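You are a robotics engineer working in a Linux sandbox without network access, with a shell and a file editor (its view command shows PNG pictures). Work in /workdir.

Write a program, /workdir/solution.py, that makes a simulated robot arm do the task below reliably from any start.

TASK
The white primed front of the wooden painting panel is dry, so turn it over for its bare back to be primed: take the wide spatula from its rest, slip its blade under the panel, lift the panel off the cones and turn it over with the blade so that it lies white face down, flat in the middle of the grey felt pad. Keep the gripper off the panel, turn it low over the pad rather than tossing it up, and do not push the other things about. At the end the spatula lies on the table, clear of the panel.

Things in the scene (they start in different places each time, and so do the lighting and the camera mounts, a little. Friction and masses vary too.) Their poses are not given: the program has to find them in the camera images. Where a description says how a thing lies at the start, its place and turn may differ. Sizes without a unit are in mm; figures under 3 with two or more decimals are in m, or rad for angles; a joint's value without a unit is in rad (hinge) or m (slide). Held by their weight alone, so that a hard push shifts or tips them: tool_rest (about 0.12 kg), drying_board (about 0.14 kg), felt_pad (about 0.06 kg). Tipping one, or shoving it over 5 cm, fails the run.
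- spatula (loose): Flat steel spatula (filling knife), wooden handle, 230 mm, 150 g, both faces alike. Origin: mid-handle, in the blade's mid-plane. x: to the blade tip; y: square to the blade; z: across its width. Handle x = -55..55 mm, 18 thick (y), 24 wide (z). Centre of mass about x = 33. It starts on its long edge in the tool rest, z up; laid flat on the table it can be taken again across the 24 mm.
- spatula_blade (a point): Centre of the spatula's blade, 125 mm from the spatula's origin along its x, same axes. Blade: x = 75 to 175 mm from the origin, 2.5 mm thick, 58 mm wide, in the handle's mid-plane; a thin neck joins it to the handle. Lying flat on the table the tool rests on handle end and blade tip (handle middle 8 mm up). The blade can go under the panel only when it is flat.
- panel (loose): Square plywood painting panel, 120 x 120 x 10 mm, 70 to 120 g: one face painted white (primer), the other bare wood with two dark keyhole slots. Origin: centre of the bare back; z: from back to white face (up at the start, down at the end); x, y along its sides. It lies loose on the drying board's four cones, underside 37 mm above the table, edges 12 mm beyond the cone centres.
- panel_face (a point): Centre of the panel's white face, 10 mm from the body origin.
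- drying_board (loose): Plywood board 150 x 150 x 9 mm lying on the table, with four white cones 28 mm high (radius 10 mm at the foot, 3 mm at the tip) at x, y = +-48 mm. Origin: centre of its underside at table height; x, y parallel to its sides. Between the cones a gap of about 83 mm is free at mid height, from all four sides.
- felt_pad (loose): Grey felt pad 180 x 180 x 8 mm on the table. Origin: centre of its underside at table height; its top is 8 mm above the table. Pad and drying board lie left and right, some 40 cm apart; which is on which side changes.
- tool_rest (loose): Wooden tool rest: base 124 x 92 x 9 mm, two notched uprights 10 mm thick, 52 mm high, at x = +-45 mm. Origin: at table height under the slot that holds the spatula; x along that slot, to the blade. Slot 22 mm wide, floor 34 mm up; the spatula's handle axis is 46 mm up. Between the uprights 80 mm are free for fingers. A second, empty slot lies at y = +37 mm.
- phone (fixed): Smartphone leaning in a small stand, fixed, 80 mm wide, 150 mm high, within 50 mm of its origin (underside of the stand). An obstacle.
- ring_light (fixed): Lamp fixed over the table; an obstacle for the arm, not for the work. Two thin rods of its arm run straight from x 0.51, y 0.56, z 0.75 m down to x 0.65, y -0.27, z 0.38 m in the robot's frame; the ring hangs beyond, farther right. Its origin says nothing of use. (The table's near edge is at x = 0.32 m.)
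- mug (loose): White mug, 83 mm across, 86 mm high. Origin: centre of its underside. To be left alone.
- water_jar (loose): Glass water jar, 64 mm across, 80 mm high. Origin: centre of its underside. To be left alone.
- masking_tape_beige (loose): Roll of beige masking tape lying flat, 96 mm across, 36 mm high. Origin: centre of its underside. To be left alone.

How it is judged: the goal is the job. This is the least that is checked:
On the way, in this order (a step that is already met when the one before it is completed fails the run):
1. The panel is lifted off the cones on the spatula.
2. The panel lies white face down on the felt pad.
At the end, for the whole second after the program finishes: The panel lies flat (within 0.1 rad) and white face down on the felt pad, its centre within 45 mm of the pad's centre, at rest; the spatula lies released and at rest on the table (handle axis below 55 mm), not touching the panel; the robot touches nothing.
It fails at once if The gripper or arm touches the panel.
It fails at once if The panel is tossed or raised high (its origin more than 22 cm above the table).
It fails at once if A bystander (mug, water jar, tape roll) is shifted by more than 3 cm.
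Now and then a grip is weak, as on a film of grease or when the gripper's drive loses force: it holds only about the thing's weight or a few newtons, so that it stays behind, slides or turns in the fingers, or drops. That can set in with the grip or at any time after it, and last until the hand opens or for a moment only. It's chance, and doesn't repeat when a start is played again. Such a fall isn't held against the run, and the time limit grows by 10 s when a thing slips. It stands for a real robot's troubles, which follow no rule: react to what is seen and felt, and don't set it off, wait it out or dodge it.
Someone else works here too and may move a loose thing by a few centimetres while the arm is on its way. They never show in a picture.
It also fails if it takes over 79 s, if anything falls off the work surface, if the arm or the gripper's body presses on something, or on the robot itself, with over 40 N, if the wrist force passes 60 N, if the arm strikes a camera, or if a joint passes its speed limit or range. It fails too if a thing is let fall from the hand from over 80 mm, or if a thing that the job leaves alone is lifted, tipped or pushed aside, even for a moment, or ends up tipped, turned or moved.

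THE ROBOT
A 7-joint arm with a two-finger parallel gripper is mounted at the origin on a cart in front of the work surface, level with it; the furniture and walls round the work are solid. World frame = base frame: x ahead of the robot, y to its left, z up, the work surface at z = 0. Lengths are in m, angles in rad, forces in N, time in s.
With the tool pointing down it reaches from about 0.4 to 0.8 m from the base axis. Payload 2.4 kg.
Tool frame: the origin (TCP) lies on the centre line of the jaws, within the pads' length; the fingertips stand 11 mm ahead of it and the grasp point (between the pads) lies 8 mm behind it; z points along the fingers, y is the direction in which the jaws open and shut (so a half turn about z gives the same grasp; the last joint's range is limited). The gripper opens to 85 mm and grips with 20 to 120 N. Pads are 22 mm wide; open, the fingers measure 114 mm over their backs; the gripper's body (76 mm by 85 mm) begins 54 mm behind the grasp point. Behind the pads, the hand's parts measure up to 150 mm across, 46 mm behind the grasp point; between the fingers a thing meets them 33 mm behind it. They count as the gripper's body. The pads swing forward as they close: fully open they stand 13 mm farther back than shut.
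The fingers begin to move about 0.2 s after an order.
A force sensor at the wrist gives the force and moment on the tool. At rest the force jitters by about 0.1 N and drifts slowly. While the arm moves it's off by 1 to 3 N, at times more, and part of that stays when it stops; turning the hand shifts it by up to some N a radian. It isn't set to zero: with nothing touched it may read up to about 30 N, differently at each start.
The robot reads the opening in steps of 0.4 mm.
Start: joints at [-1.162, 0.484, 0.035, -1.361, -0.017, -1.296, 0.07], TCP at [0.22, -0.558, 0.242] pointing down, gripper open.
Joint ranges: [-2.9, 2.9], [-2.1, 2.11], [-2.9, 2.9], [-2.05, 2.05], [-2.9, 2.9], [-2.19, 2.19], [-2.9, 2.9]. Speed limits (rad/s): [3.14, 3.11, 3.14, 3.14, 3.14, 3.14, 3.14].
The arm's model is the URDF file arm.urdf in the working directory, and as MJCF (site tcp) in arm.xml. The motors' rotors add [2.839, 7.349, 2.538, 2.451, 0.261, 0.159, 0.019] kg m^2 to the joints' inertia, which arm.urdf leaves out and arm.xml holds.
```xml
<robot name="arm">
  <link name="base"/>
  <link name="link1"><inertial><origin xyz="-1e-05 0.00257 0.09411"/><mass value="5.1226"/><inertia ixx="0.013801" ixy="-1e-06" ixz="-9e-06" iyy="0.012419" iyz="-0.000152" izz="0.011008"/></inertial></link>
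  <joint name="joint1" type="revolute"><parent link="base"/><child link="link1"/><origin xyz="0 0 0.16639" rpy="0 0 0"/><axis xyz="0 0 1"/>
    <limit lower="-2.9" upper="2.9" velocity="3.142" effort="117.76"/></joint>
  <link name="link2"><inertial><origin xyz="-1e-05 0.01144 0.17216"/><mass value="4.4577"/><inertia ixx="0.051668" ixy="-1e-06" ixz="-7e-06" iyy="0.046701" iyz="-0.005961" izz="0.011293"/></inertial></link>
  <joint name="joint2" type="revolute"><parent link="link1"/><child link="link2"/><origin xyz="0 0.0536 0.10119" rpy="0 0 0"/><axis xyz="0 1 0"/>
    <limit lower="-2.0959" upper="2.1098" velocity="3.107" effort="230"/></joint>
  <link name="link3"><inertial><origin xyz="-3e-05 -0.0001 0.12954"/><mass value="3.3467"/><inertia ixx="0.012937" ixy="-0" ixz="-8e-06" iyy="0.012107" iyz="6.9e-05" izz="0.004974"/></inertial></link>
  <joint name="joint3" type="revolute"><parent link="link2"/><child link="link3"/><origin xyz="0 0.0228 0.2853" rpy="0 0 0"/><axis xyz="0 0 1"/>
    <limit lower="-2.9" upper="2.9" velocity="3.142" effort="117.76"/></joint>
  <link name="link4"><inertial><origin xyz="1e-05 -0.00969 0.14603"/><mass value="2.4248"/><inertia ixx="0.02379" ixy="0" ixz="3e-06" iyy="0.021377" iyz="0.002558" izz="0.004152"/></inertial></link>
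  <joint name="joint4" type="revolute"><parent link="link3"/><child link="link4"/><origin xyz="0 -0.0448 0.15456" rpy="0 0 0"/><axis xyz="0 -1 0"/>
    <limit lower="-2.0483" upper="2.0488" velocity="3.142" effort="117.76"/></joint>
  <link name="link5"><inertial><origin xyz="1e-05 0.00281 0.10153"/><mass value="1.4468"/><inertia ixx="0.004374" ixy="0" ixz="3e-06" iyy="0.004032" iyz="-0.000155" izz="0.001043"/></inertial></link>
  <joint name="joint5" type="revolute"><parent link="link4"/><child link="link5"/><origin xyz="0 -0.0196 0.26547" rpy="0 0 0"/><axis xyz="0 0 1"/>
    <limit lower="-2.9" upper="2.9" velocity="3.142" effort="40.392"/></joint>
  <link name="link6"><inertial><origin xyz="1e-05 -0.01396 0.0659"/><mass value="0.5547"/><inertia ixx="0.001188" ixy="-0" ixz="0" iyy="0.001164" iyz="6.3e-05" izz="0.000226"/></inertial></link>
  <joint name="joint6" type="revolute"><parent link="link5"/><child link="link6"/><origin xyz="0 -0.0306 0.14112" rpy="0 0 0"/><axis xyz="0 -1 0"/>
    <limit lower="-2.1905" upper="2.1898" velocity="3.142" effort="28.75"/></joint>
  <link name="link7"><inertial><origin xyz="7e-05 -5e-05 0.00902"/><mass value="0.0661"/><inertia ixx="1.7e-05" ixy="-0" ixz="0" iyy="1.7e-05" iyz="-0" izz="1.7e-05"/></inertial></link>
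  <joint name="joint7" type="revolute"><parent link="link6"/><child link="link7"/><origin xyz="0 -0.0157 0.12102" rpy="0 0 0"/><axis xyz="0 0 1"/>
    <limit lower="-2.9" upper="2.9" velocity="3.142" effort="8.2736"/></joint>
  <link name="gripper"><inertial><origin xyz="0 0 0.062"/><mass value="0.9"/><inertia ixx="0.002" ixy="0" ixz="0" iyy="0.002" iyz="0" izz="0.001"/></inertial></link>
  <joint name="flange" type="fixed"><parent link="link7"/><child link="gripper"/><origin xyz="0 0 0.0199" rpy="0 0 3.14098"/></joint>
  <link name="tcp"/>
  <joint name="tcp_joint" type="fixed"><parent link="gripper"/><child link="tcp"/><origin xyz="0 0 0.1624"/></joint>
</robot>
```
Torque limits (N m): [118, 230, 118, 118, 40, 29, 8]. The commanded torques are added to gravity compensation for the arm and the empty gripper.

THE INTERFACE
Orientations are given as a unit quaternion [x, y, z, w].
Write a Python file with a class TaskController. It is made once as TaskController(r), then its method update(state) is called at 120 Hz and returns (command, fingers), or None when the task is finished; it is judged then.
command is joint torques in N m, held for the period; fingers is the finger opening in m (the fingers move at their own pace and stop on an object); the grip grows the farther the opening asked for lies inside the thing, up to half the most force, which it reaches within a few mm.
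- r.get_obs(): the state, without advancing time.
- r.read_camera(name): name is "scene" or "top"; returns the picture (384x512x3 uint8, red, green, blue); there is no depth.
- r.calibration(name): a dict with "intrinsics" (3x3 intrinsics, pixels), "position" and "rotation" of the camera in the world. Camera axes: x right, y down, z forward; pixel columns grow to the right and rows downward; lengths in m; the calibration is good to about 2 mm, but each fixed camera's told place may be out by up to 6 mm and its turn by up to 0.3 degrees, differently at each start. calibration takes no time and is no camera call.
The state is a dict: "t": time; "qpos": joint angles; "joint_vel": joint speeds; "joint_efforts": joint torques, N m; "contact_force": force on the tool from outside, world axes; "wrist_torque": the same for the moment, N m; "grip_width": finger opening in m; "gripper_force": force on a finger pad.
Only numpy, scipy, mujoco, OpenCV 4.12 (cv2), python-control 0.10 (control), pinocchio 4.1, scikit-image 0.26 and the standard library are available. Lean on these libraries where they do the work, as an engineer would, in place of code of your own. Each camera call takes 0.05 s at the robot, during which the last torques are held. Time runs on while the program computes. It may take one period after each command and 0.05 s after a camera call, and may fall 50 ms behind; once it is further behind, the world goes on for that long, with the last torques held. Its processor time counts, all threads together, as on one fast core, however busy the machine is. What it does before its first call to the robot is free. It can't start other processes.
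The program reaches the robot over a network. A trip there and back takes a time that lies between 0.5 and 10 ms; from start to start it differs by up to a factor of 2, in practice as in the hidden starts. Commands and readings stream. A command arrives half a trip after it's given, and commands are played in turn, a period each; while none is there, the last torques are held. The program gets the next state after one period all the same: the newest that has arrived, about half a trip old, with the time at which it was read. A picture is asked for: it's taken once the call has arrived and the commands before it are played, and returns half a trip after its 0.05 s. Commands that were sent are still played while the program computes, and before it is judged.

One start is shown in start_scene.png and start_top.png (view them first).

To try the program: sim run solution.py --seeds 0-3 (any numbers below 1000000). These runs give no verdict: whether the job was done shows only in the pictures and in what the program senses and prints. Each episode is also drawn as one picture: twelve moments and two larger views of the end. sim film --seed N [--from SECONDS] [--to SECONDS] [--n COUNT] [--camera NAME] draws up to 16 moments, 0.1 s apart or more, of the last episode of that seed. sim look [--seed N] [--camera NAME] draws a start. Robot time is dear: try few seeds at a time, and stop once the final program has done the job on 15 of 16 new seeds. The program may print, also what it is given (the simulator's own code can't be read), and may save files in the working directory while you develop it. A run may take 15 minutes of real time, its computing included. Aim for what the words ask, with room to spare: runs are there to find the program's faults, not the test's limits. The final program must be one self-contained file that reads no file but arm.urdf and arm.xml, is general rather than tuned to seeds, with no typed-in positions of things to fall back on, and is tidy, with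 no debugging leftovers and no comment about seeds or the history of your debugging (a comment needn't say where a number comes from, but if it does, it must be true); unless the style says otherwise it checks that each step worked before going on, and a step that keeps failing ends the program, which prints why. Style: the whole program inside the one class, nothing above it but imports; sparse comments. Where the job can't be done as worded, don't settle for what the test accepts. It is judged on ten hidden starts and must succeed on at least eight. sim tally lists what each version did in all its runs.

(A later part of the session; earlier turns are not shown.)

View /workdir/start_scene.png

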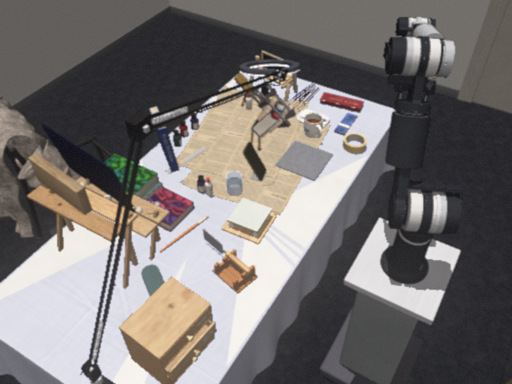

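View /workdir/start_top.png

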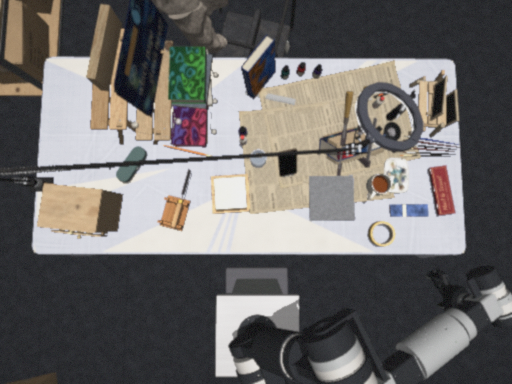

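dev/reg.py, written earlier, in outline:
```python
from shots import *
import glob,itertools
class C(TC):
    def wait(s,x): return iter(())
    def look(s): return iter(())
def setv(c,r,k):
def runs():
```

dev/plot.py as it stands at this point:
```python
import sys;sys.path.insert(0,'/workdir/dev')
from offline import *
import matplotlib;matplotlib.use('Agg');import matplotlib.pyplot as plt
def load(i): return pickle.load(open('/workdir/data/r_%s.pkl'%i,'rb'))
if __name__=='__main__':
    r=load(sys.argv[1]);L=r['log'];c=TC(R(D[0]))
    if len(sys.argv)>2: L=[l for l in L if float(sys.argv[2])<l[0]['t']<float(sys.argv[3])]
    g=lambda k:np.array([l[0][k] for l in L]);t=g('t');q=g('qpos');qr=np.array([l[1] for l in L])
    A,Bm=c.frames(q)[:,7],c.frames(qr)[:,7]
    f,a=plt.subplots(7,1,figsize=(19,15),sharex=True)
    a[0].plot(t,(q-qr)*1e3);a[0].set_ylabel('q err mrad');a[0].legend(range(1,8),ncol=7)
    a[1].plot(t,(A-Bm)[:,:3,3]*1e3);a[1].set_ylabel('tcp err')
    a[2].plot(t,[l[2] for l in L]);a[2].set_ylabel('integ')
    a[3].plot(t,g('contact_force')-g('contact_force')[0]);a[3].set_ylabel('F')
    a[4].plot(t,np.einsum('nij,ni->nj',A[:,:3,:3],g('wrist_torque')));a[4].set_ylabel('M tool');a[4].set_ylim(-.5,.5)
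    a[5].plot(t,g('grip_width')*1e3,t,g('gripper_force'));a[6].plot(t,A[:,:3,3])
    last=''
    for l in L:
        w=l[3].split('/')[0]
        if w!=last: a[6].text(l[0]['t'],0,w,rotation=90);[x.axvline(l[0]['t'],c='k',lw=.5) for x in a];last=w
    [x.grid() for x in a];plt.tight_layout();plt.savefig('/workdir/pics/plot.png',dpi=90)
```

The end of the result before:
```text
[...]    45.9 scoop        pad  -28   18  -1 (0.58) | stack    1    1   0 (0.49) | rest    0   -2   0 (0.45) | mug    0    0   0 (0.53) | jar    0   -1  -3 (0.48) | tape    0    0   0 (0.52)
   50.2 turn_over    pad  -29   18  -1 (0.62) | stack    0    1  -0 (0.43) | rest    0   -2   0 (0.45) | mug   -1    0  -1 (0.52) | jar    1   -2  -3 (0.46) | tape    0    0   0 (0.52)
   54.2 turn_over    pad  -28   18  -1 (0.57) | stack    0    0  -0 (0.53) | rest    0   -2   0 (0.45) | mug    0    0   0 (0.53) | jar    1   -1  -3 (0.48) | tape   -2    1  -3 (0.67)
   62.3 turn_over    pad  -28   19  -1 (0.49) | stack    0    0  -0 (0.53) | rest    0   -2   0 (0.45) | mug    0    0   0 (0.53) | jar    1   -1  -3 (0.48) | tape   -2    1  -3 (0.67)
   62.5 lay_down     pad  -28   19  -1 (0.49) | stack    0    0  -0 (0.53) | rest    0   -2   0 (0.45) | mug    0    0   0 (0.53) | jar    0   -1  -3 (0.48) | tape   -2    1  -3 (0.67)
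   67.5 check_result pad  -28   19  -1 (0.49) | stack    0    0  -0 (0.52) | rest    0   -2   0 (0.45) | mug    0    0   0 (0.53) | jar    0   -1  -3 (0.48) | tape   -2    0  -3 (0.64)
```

```bash
cd /workdir && python - <<'E'
import ast,re
s=open('solution.py').read();t=ast.parse(s)
print([type(n).__name__ for n in t.body])
names=set(re.findall(r'def (\w+)',s))|set(re.findall(r'self\.(\w+)',s))|set(re.findall(r'\b[A-Z][A-Z_]{2,}\b',s))
print([n for n in names if len(re.findall(r'\b'+n+r'\b',s))<2]); print(max(map(len,s.splitlines())), len(s.splitlines()))
E
grep -n '#' solution.py; md5sum solution.py; sim run solution.py --seeds 100-107
```

```text
['Import', 'Import', 'Import', 'Import', 'ImportFrom', 'ImportFrom', 'ClassDef']
['__init__', 'ZYX']
128 963
35:    # Spheres round the robot: frame (7 is the tool), centre, radius. The last four are the fingers.
47:    # Rounded boxes round the things: centre, lean, half sizes, radius.
104:    # ---- The job
249:        # Once the panel is tilting, going on is safer for it than going back, even with a weak grip.
324:    # ---- Handling
417:    # ---- Planning
584:    # ---- Kinematics
656:    # ---- Motion
723:    # ---- Vision
dd44b222491a93c940ed527ea39f2fba  solution.py
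seed 100: ran (51.25 s, 3.22 s of it while the program computed)
  peaks (forces smoothed over 0.04 s; joint_speed as a share of its limit): {'wrist_N': 14.92, 'joint_speed': 0.63}
  printed:
    Done: the panel lies bare side up, 17 mm from the pad's centre.
seed 101: ran (46.84 s, 2.06 s of it while the program computed)
  peaks (forces smoothed over 0.04 s; joint_speed as a share of its limit): {'wrist_N': 20.54, 'joint_speed': 0.63}
  printed:
    Done: the panel lies bare side up, 7 mm from the pad's centre.
seed 102: ran (52.69 s, 2.69 s of it while the program computed)
  peaks (forces smoothed over 0.04 s; joint_speed as a share of its limit): {'wrist_N': 17.1, 'joint_speed': 0.63}; upsets: ['felt_pad was moved 26 mm at 2.5 s']
  printed:
    take: the grip is weak, gripping again
    Done: the panel lies bare side up, 11 mm from the pad's centre.
seed 103: ran (72.69 s, 4.83 s of it while the program computed)
  peaks (forces smoothed over 0.04 s; joint_speed as a share of its limit): {'wrist_N': 18.72, 'joint_speed': 0.63}; upsets: ['felt_pad was moved 18 mm at 2.5 s']
  printed:
    scoop: the blade does not bear the panel
    scoop: the blade does not bear the panel
    take: the fingers did not close on the handle
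    Stopped: the panel is off the cones and the blade, where the blade cannot get under it
seed 104: ran (51.58 s, 2.77 s of it while the program computed)
  peaks (forces smoothed over 0.04 s; joint_speed as a share of its limit): {'wrist_N': 16.33, 'joint_speed': 0.63}
  printed:
    Done: the panel lies bare side up, 11 mm from the pad's centre.
seed 105: ran (52.05 s, 3.33 s of it while the program computed)
  peaks (forces smoothed over 0.04 s; joint_speed as a share of its limit): {'wrist_N': 15.32, 'joint_speed': 0.62}; upsets: ['felt_pad was moved 29 mm at 2.8 s']
  printed:
    Done: the panel lies bare side up, 7 mm from the pad's centre.
seed 106: ran (51.18 s, 2.73 s of it while the program computed)
  peaks (forces smoothed over 0.04 s; joint_speed as a share of its limit): {'wrist_N': 16.75, 'joint_speed': 0.62}
  printed:
    Done: the panel lies bare side up, 5 mm from the pad's centre.
seed 107: ran (48.92 s, 2.88 s of it while the program computed)
  peaks (forces smoothed over 0.04 s; joint_speed as a share of its limit): {'wrist_N': 17.4, 'joint_speed': 0.63}
  printed:
    Done: the panel lies bare side up, 9 mm from the pad's centre.
seed 100 drawn, picture: /workdir/pics/film_67_100.png
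seed 101 drawn, picture: /workdir/pics/film_67_101.png
seed 102 drawn, picture: /workdir/pics/film_67_102.png
seed 103 drawn, picture: /workdir/pics/film_67_103.png
seed 104 drawn, picture: /workdir/pics/film_67_104.png
seed 105 drawn, picture: /workdir/pics/film_67_105.png
seed 106 drawn, picture: /workdir/pics/film_67_106.png
seed 107 drawn, picture: /workdir/pics/film_67_107.png
8 run
```

View /workdir/pics/film_67_103.png

```bash
cd /workdir && sim film --seed 103 --from 24 --to 36 --n 12 --camera top; sim film --seed 103 --from 50 --to 70 --n 16 --camera top; sim run dev/logrun.py --seeds 103
```

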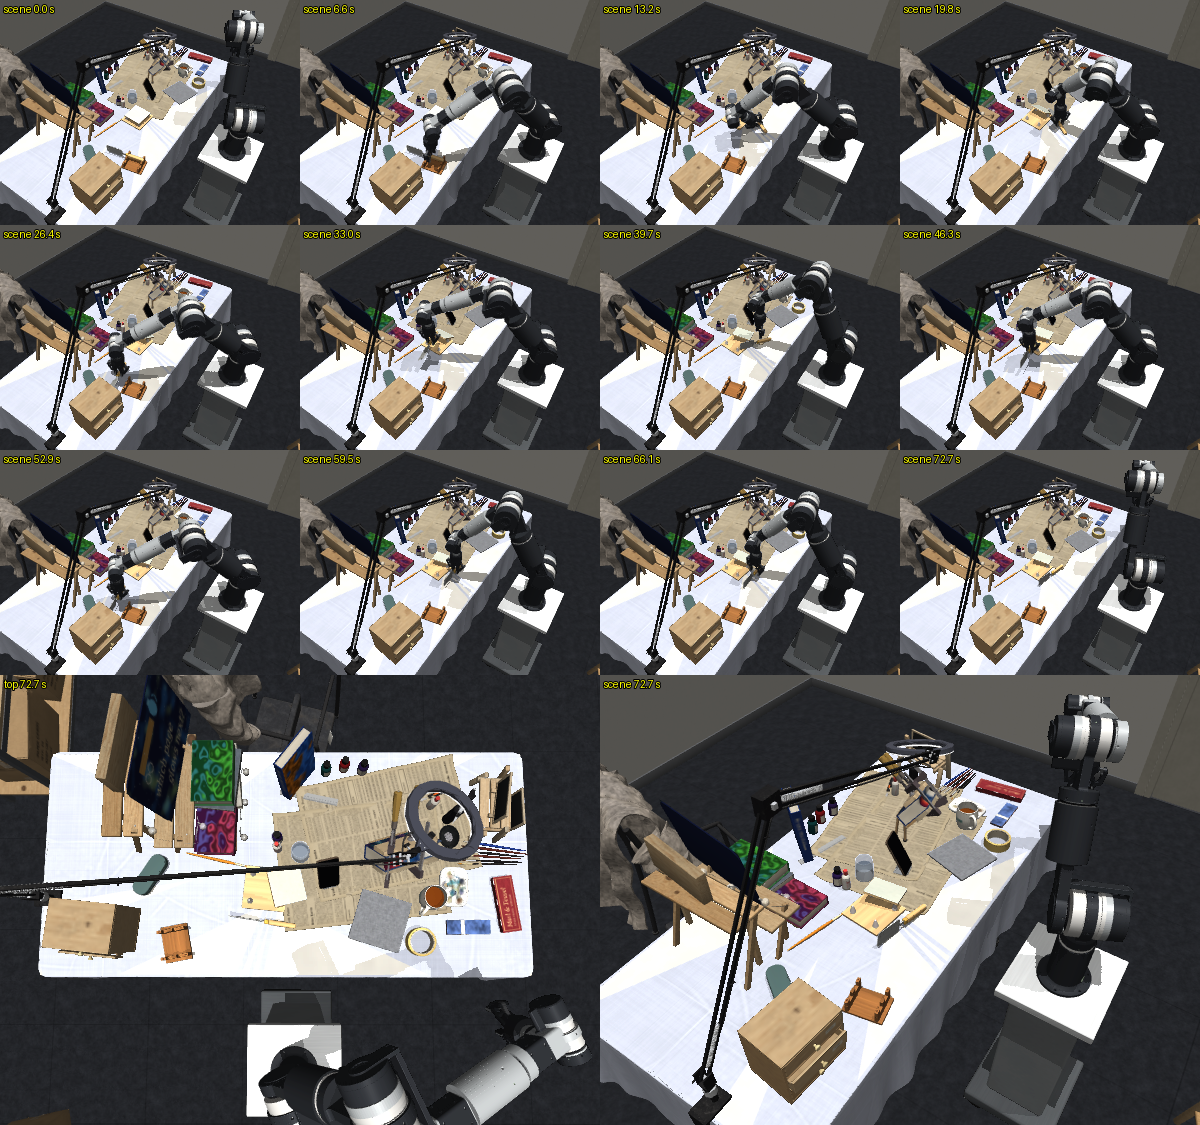

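```text
picture: /workdir/pics/part_8_103.png
picture: /workdir/pics/part_9_103.png
seed 103: stopped at 79.00 s: out of time (79.0 s, 4.23 s of it while the program computed)
  peaks (forces smoothed over 0.04 s; joint_speed as a share of its limit): {'wrist_N': 18.64, 'joint_speed': 0.63}; upsets: ['felt_pad was moved 18 mm at 2.4 s']
  printed:
    log 133412648
    9.3 MOVED pad [ 502.4 -272.3    0.   -16.7   -0. ] [ 502.4 -290.     0.   -17.    -0. ]
    21.2 tight scoop 5 room -0.002 [ 0.46  0.7   0.   -1.44 -0.   -1.   -1.32]
    23.3 track stack [528.2 473.7   0.   11.2  -0. ] moved 1.4 0.36
    24.4 track stack [529.2 468.7   0.   11.2  -0. ] moved 5.1 0.39
    27.9 weight -0.003
    scoop: the blade does not bear the panel
    27.9 RECOVER
    32.1 recovered {'stack': array([529.2, 468.7,   0. ,  11.2,  -0. ])} False
    37.5 track spatula [474.8  57.2   8.5  92.1  -0. ] moved 12.5 0.56
    43.4 tight scoop 5 room 0.003 [ 0.45  0.69  0.   -1.46 -0.   -0.99 -1.32]
    44.8 track stack [528.2 473.7   0.   11.6  -0. ] moved 5.5 0.37
    45.9 track stack [529.2 468.7   0.   11.6  -0. ] moved 5.1 0.40
    49.4 weight -0.005
    scoop: the blade does not bear the panel
    49.4 RECOVER
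    53.6 recovered {'stack': array([529.2, 468.7,   0. ,  11.6,  -0. ])} False
    take: the grip is weak, gripping again
    66.0 tight scoop 5 room 0.003 [ 0.45  0.7   0.   -1.45 -0.   -0.99 -1.32]
    67.4 track stack [528.2 472.7   0.   12.1  -0. ] moved 4.5 0.37
    68.5 track stack [529.2 468.7   0.   11.6  -0. ] moved 4.5 0.40
    72.0 weight -0.013
    scoop: the blade does not bear the panel
    72.0 RECOVER
    76.3 recovered {'stack': array([529.2, 468.7,   0. ,  11.6,  -0. ])} False
seed 103 drawn, picture: /workdir/pics/film_68_103.png
1 run
```

```bash
cd /workdir/dev && cat shots.py | head -40; cat > ana6.py <<'E'
from reg import *
import cv2
r=pickle.load(open('/workdir/data/r_133412648.pkl','rb'));c=C(RR(r));setv(c,r,0)
for name in('stack','board'):
    for vs in (c.views[:1],c.views):
        F,s=c.search(name,c.pose(),.79,vs);print(name,len(vs),xy(c,F),s)
ims=[r['shots'][k][2] for k in(0,1)]
cv2.imwrite('/workdir/pics/a.png',cv2.resize(np.hstack(ims),None,fx=1.8,fy=1.8,interpolation=cv2.INTER_CUBIC)[...,::-1])
E
OMP_NUM_THREADS=1 python ana6.py
```

View /workdir/pics/a.png

```text
import sys;sys.path.insert(0,'/workdir/dev')
from plot import *
class RR:
    def __init__(s,r): s.r=r
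    def get_obs(s): return s.r['log'][0][0]
    def calibration(s,n): return s.r['cal'][n]
if __name__=='__main__':
  r=load(sys.argv[1]);c=TC(RR(r));tiles=[];t0,t1=map(float,sys.argv[2:4]) if len(sys.argv)>2 else (1,999)
  for k in range(0,len(r['shots']),2):
    evs=[e for e in r['ev'] if e[0]==k+2];pair=[]
    if not t0<r['shots'][k][0]<t1: continue
    for t,n,im,q,sh,grip in r['shots'][k:k+2]:
        c.q=q;c.camera_shift=sh;c.grip=grip;v=c.make_view(n,im);S=3
        m=cv2.resize(im,None,fx=S,fy=S,interpolation=cv2.INTER_CUBIC)
        cs,_=cv2.findContours(cv2.resize((v['open']<.5).astype(np.uint8),None,fx=S,fy=S,interpolation=0),cv2.RETR_LIST,1);cv2.drawContours(m,cs,-1,(0,200,0),1)
        for _,name,T,sc,_ in evs:
            for p in c.shapes.get(name,[]):
                P,_=c.outline(v,T,p['corners'],.01)
                for a,b in zip(*[x[0] for x in c.pixels(v,T[None],P)]): cv2.circle(m,(int(a*S+1.5),int(b*S+1.5)),1,(255,0,0),-1)
        h=c.hand()[:3,3]*[1,1,.3];x,y=[int(a[0,0]*S) for a in c.pixels(v,np.eye(4)[None],h[None])]
        m=cv2.getRectSubPix(m,(480,380),(x,y));cv2.putText(m,'%.1f'%t,(5,20),0,.7,(255,0,255),2);pair.append(m)
    tiles.append(np.hstack(pair))
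  if len(tiles)%2: tiles.append(tiles[0]*0)
  save('shots',np.vstack([np.hstack(tiles[i:i+2]) for i in range(0,len(tiles),2)]))
stack 1 [0.53  0.48  0.203] 0.5077124
stack 2 [ 0.611  0.094 -0.054] 0.528292
board 1 [ 0.612  0.11  -0.049] 0.4444259
board 2 [ 0.613  0.095 -0.035] 0.41678134
```

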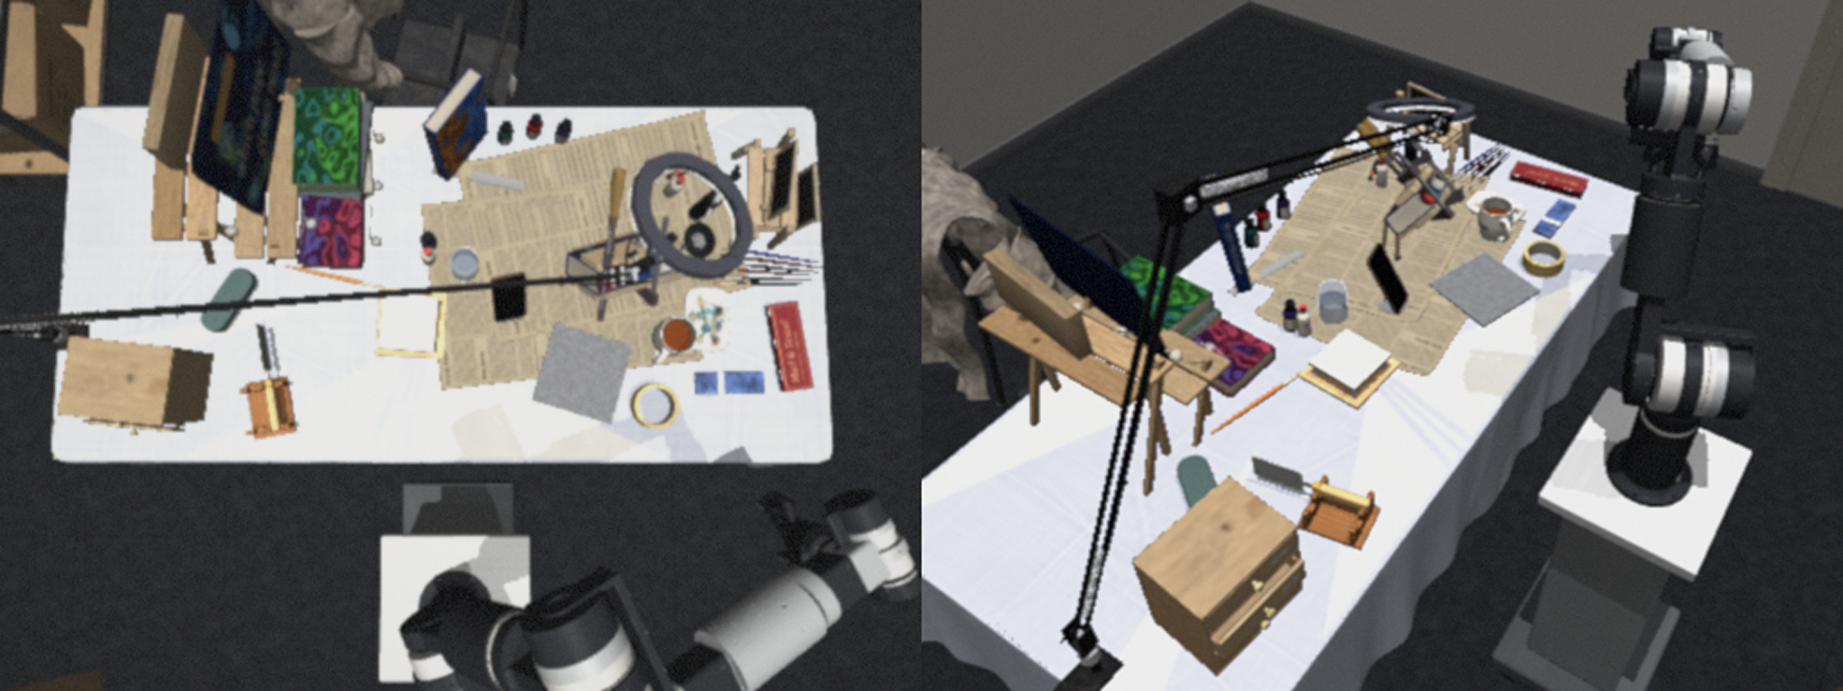

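```bash
cd /workdir && cat dev/grab.py dev/common.py; ls data | grep -v '^r_' | head -50; sim look --help 2>&1 | head -20
```

```text
import numpy as np, pickle, os, time
class TaskController:
    def __init__(s,r):
        s.r=r
        d={}
        d['obs']=r.get_obs()
        for n in('top','scene'):
            d[n]=[r.read_camera(n) for _ in range(2)]; d[n+'_cal']=r.calibration(n)
        d['obs2']=r.get_obs()
        pickle.dump(d,open('/workdir/data/g_%d.pkl'%time.time_ns(),'wb'))
    def update(s,st): return None
import numpy as np, pickle, glob, cv2
from scipy.spatial.transform import Rotation as Rot
D=[pickle.load(open(f,'rb')) for f in sorted(glob.glob('/workdir/data/g_*.pkl'))]
def proj(cal,P):
    R=Rot.from_quat(cal['rotation']).as_matrix()
    c=(np.asarray(P)-cal['position'])@R
    u=c@cal['intrinsics'].T
    return u[...,:2]/u[...,2:]
def ortho(img,cal,z,x0=.28,x1=.85,y0=-.6,y1=.65,res=.001):
    xs=np.arange(x1,x0,-res); ys=np.arange(y1,y0,-res)
    X,Y=np.meshgrid(xs,ys,indexing='ij')
    u=proj(cal,np.stack([X,Y,X*0+z],-1)).astype(np.float32)
    return cv2.remap(img,u[...,0],u[...,1],cv2.INTER_CUBIC)
def save(n,im): cv2.imwrite('/workdir/pics/'+n+'.png',im[...,::-1])
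g_1799221931287798679.pkl
g_1799221936149794531.pkl
g_1799221975418100423.pkl
g_1799221976417068938.pkl
g_1799221983346061518.pkl
g_1799221983452930643.pkl
g_1799221990577156846.pkl
g_1799221994500947255.pkl
g_1799222000511766093.pkl
g_1799222002880384276.pkl
g_1799222006426741330.pkl
g_1799222008119696943.pkl
g_1799222012307481706.pkl
g_1799222014708191045.pkl
g_1799222017001342366.pkl
g_1799222019492470655.pkl
g_1799222024068777495.pkl
g_1799222024880817972.pkl
g_1799222026476807358.pkl
g_1799222029949174985.pkl
g_1799222032749919076.pkl
g_1799222034041727721.pkl
g_1799222037464484442.pkl
g_1799222039516718466.pkl
usage: sim look [-h] [--seed SEED] [--camera CAMERA]

options:
  -h, --help       show this help message and exit
  --seed SEED
  --camera CAMERA
```

```bash
cd /workdir && sed -i 's/for _ in range(2)\]/for _ in range(1)]/' dev/grab.py && time sim run dev/grab.py --seeds 300-347 2>&1 | tail -3; ls data/g_* | wc -l
```

```text
seed 347: ran (1.4 s)
  peaks (forces smoothed over 0.04 s; joint_speed as a share of its limit): {'wrist_N': 0.04, 'joint_speed': 0.0}
48 run
72

real	1m57.110s
user	0m0.018s
sys	0m0.031s
```

```bash
cd /workdir/dev && cat > surv.py <<'E'
from reg import *
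import cv2
def starts():
    S=[]
    for f in sorted(glob.glob('/workdir/data/g_*.pkl')):
        d=pickle.load(open(f,'rb'));S.append(dict(log=[(d['obs'],)],cal={n:d[n+'_cal'] for n in('top','scene')},shots=[(0,n,d[n][0],np.array(d['obs']['qpos']),None,None) for n in('top','scene')]))
    for id in('133412648','228223269','228225068','228223235'):
        r=pickle.load(open('/workdir/data/r_%s.pkl'%id,'rb'));S.append(dict(log=r['log'][:1],cal=r['cal'],shots=r['shots'][:2]))
    return S
NAMES=('pad','stack','rest','phone','mug','jar','tape')
def one(r):
    c=C(RR(r));setv(c,r,0);t=time.process_time()
    try: list(c.survey())
    except Exception as e: print(repr(e))
    t=time.process_time()-t
    return {n:(c.things[n],c.refine(n,c.things[n],c.views,(.001,))[1]) for n in NAMES if n in c.things},c.camera_shift,t
def sheet(S,R,name,cols=6):
    tiles=[]
    for i,(r,(th,sh,_)) in enumerate(zip(S,R)):
        c=C(RR(r));setv(c,r,0);c.camera_shift=sh;m=r['shots'][0][2].copy();v=c.views[0]
        for n,(T,s) in th.items():
            for p in c.shapes[n][:1]+c.shapes[n][-1:]:
                P=np.vstack(c.pixels(v,T[None],p['corners'])).T;cv2.polylines(m,[cv2.convexHull(np.int32(P.round()).copy())],True,(255,0,0) if n in NAMES[:3] else (0,0,255),1)
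        m=m[115:265,95:425].copy();cv2.putText(m,str(i),(3,15),0,.55,(255,0,255),2);tiles.append(m)
    while len(tiles)%cols: tiles.append(tiles[0]*0)
    save(name,np.vstack([np.hstack(tiles[i:i+cols]) for i in range(0,len(tiles),cols)]))
if __name__=='__main__':
    from multiprocessing import Pool
    S=starts();R=Pool(4).map(one,S);pickle.dump(R,open('/tmp/surv_%s.pkl'%sys.argv[1],'wb'))
    for n in NAMES:
        A=np.array([(*th[n][0][:2,3],th[n][1]) if n in th else (np.nan,)*3 for th,_,_ in R]);print(n,'missing',np.isnan(A[:,0]).nonzero()[0],np.nanpercentile(A,[0,5,50,95,100],axis=0).T.round(2).tolist(),'lowest',np.argsort(A[:,2])[:4])
    print('apart',np.sort([np.linalg.norm((th['pad'][0]-th['stack'][0])[:2,3]) for th,_,_ in R if 'stack' in th]).round(2))
    print('shift',np.sort([np.linalg.norm(sh['top'])/.4 for _,sh,_ in R]).round(3));print('cpu',np.percentile([t for _,_,t in R],[0,50,100]))
    sheet(S[24:],R[24:],'a')
E
nproc; OMP_NUM_THREADS=1 python surv.py old
```

View /workdir/pics/a.png

```text
4
GiveUp('cannot find the pad')
pad missing [48] [[0.42, 0.44, 0.48, 0.55, 0.58], [-0.3, -0.27, -0.17, 0.24, 0.26], [0.58, 0.62, 0.71, 0.77, 0.78]] lowest [24  6 15  5]
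stack missing [48] [[0.41, 0.42, 0.49, 0.55, 0.76], [-0.33, -0.3, 0.13, 0.26, 0.47], [0.34, 0.53, 0.6, 0.64, 0.65]] lowest [42 72  5 22]
rest missing [48] [[0.39, 0.4, 0.43, 0.5, 0.52], [0.26, 0.3, 0.38, 0.44, 0.45], [0.54, 0.56, 0.65, 0.7, 0.72]] lowest [54 20 35 28]
phone missing [48] [[0.65, 0.65, 0.66, 0.66, 0.67], [-0.12, -0.12, -0.11, -0.11, -0.1], [0.62, 0.64, 0.72, 0.79, 0.81]] lowest [14 10 28 35]
mug missing [48] [[0.57, 0.57, 0.58, 0.72, 0.73], [-0.48, -0.47, -0.46, -0.23, -0.11], [0.27, 0.29, 0.5, 0.57, 0.58]] lowest [56 28 66 42]
jar missing [48] [[0.53, 0.66, 0.7, 0.73, 0.74], [-0.33, -0.05, -0.01, 0.02, 0.03], [0.2, 0.39, 0.51, 0.6, 0.63]] lowest [24 55 74 45]
tape missing [48] [[0.37, 0.39, 0.41, 0.44, 0.73], [-0.52, -0.46, -0.42, -0.37, -0.28], [0.3, 0.56, 0.65, 0.7, 0.72]] lowest [42  2 58 73]
apart [0.37 0.37 0.37 0.37 0.38 0.38 0.38 0.39 0.39 0.39 0.39 0.39 0.4  0.4  0.4  0.4  0.4  0.4  0.4  0.4  0.41 0.41 0.41 0.41 0.41 0.41 0.41 0.41 0.41 0.41 0.41 0.42 0.42 0.42 0.42 0.42 0.42 0.42 0.42
 0.42 0.42 0.42 0.42 0.42 0.42 0.42 0.43 0.43 0.43 0.43 0.43 0.43 0.43 0.43 0.43 0.43 0.43 0.43 0.44 0.44 0.44 0.44 0.44 0.45 0.45 0.45 0.45 0.45 0.46 0.46 0.46 0.46 0.47 0.47 0.75]
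shift [0.    0.002 0.002 0.002 0.002 0.002 0.002 0.003 0.003 0.003 0.003 0.003 0.005 0.005 0.005 0.005 0.005 0.005 0.005 0.006 0.006 0.006 0.006 0.007 0.007 0.007 0.007 0.007 0.007 0.007 0.008 0.008 0.008
 0.008 0.008 0.008 0.008 0.008 0.008 0.008 0.008 0.008 0.008 0.008 0.009 0.009 0.01  0.01  0.011 0.011 0.011 0.011 0.011 0.011 0.011 0.011 0.011 0.012 0.012 0.012 0.012 0.013 0.013 0.013 0.014 0.014
 0.015 0.015 0.015 0.015 0.016 0.017 0.017 0.017 0.018 0.019]
cpu [0.049 0.65  1.07 ]
```

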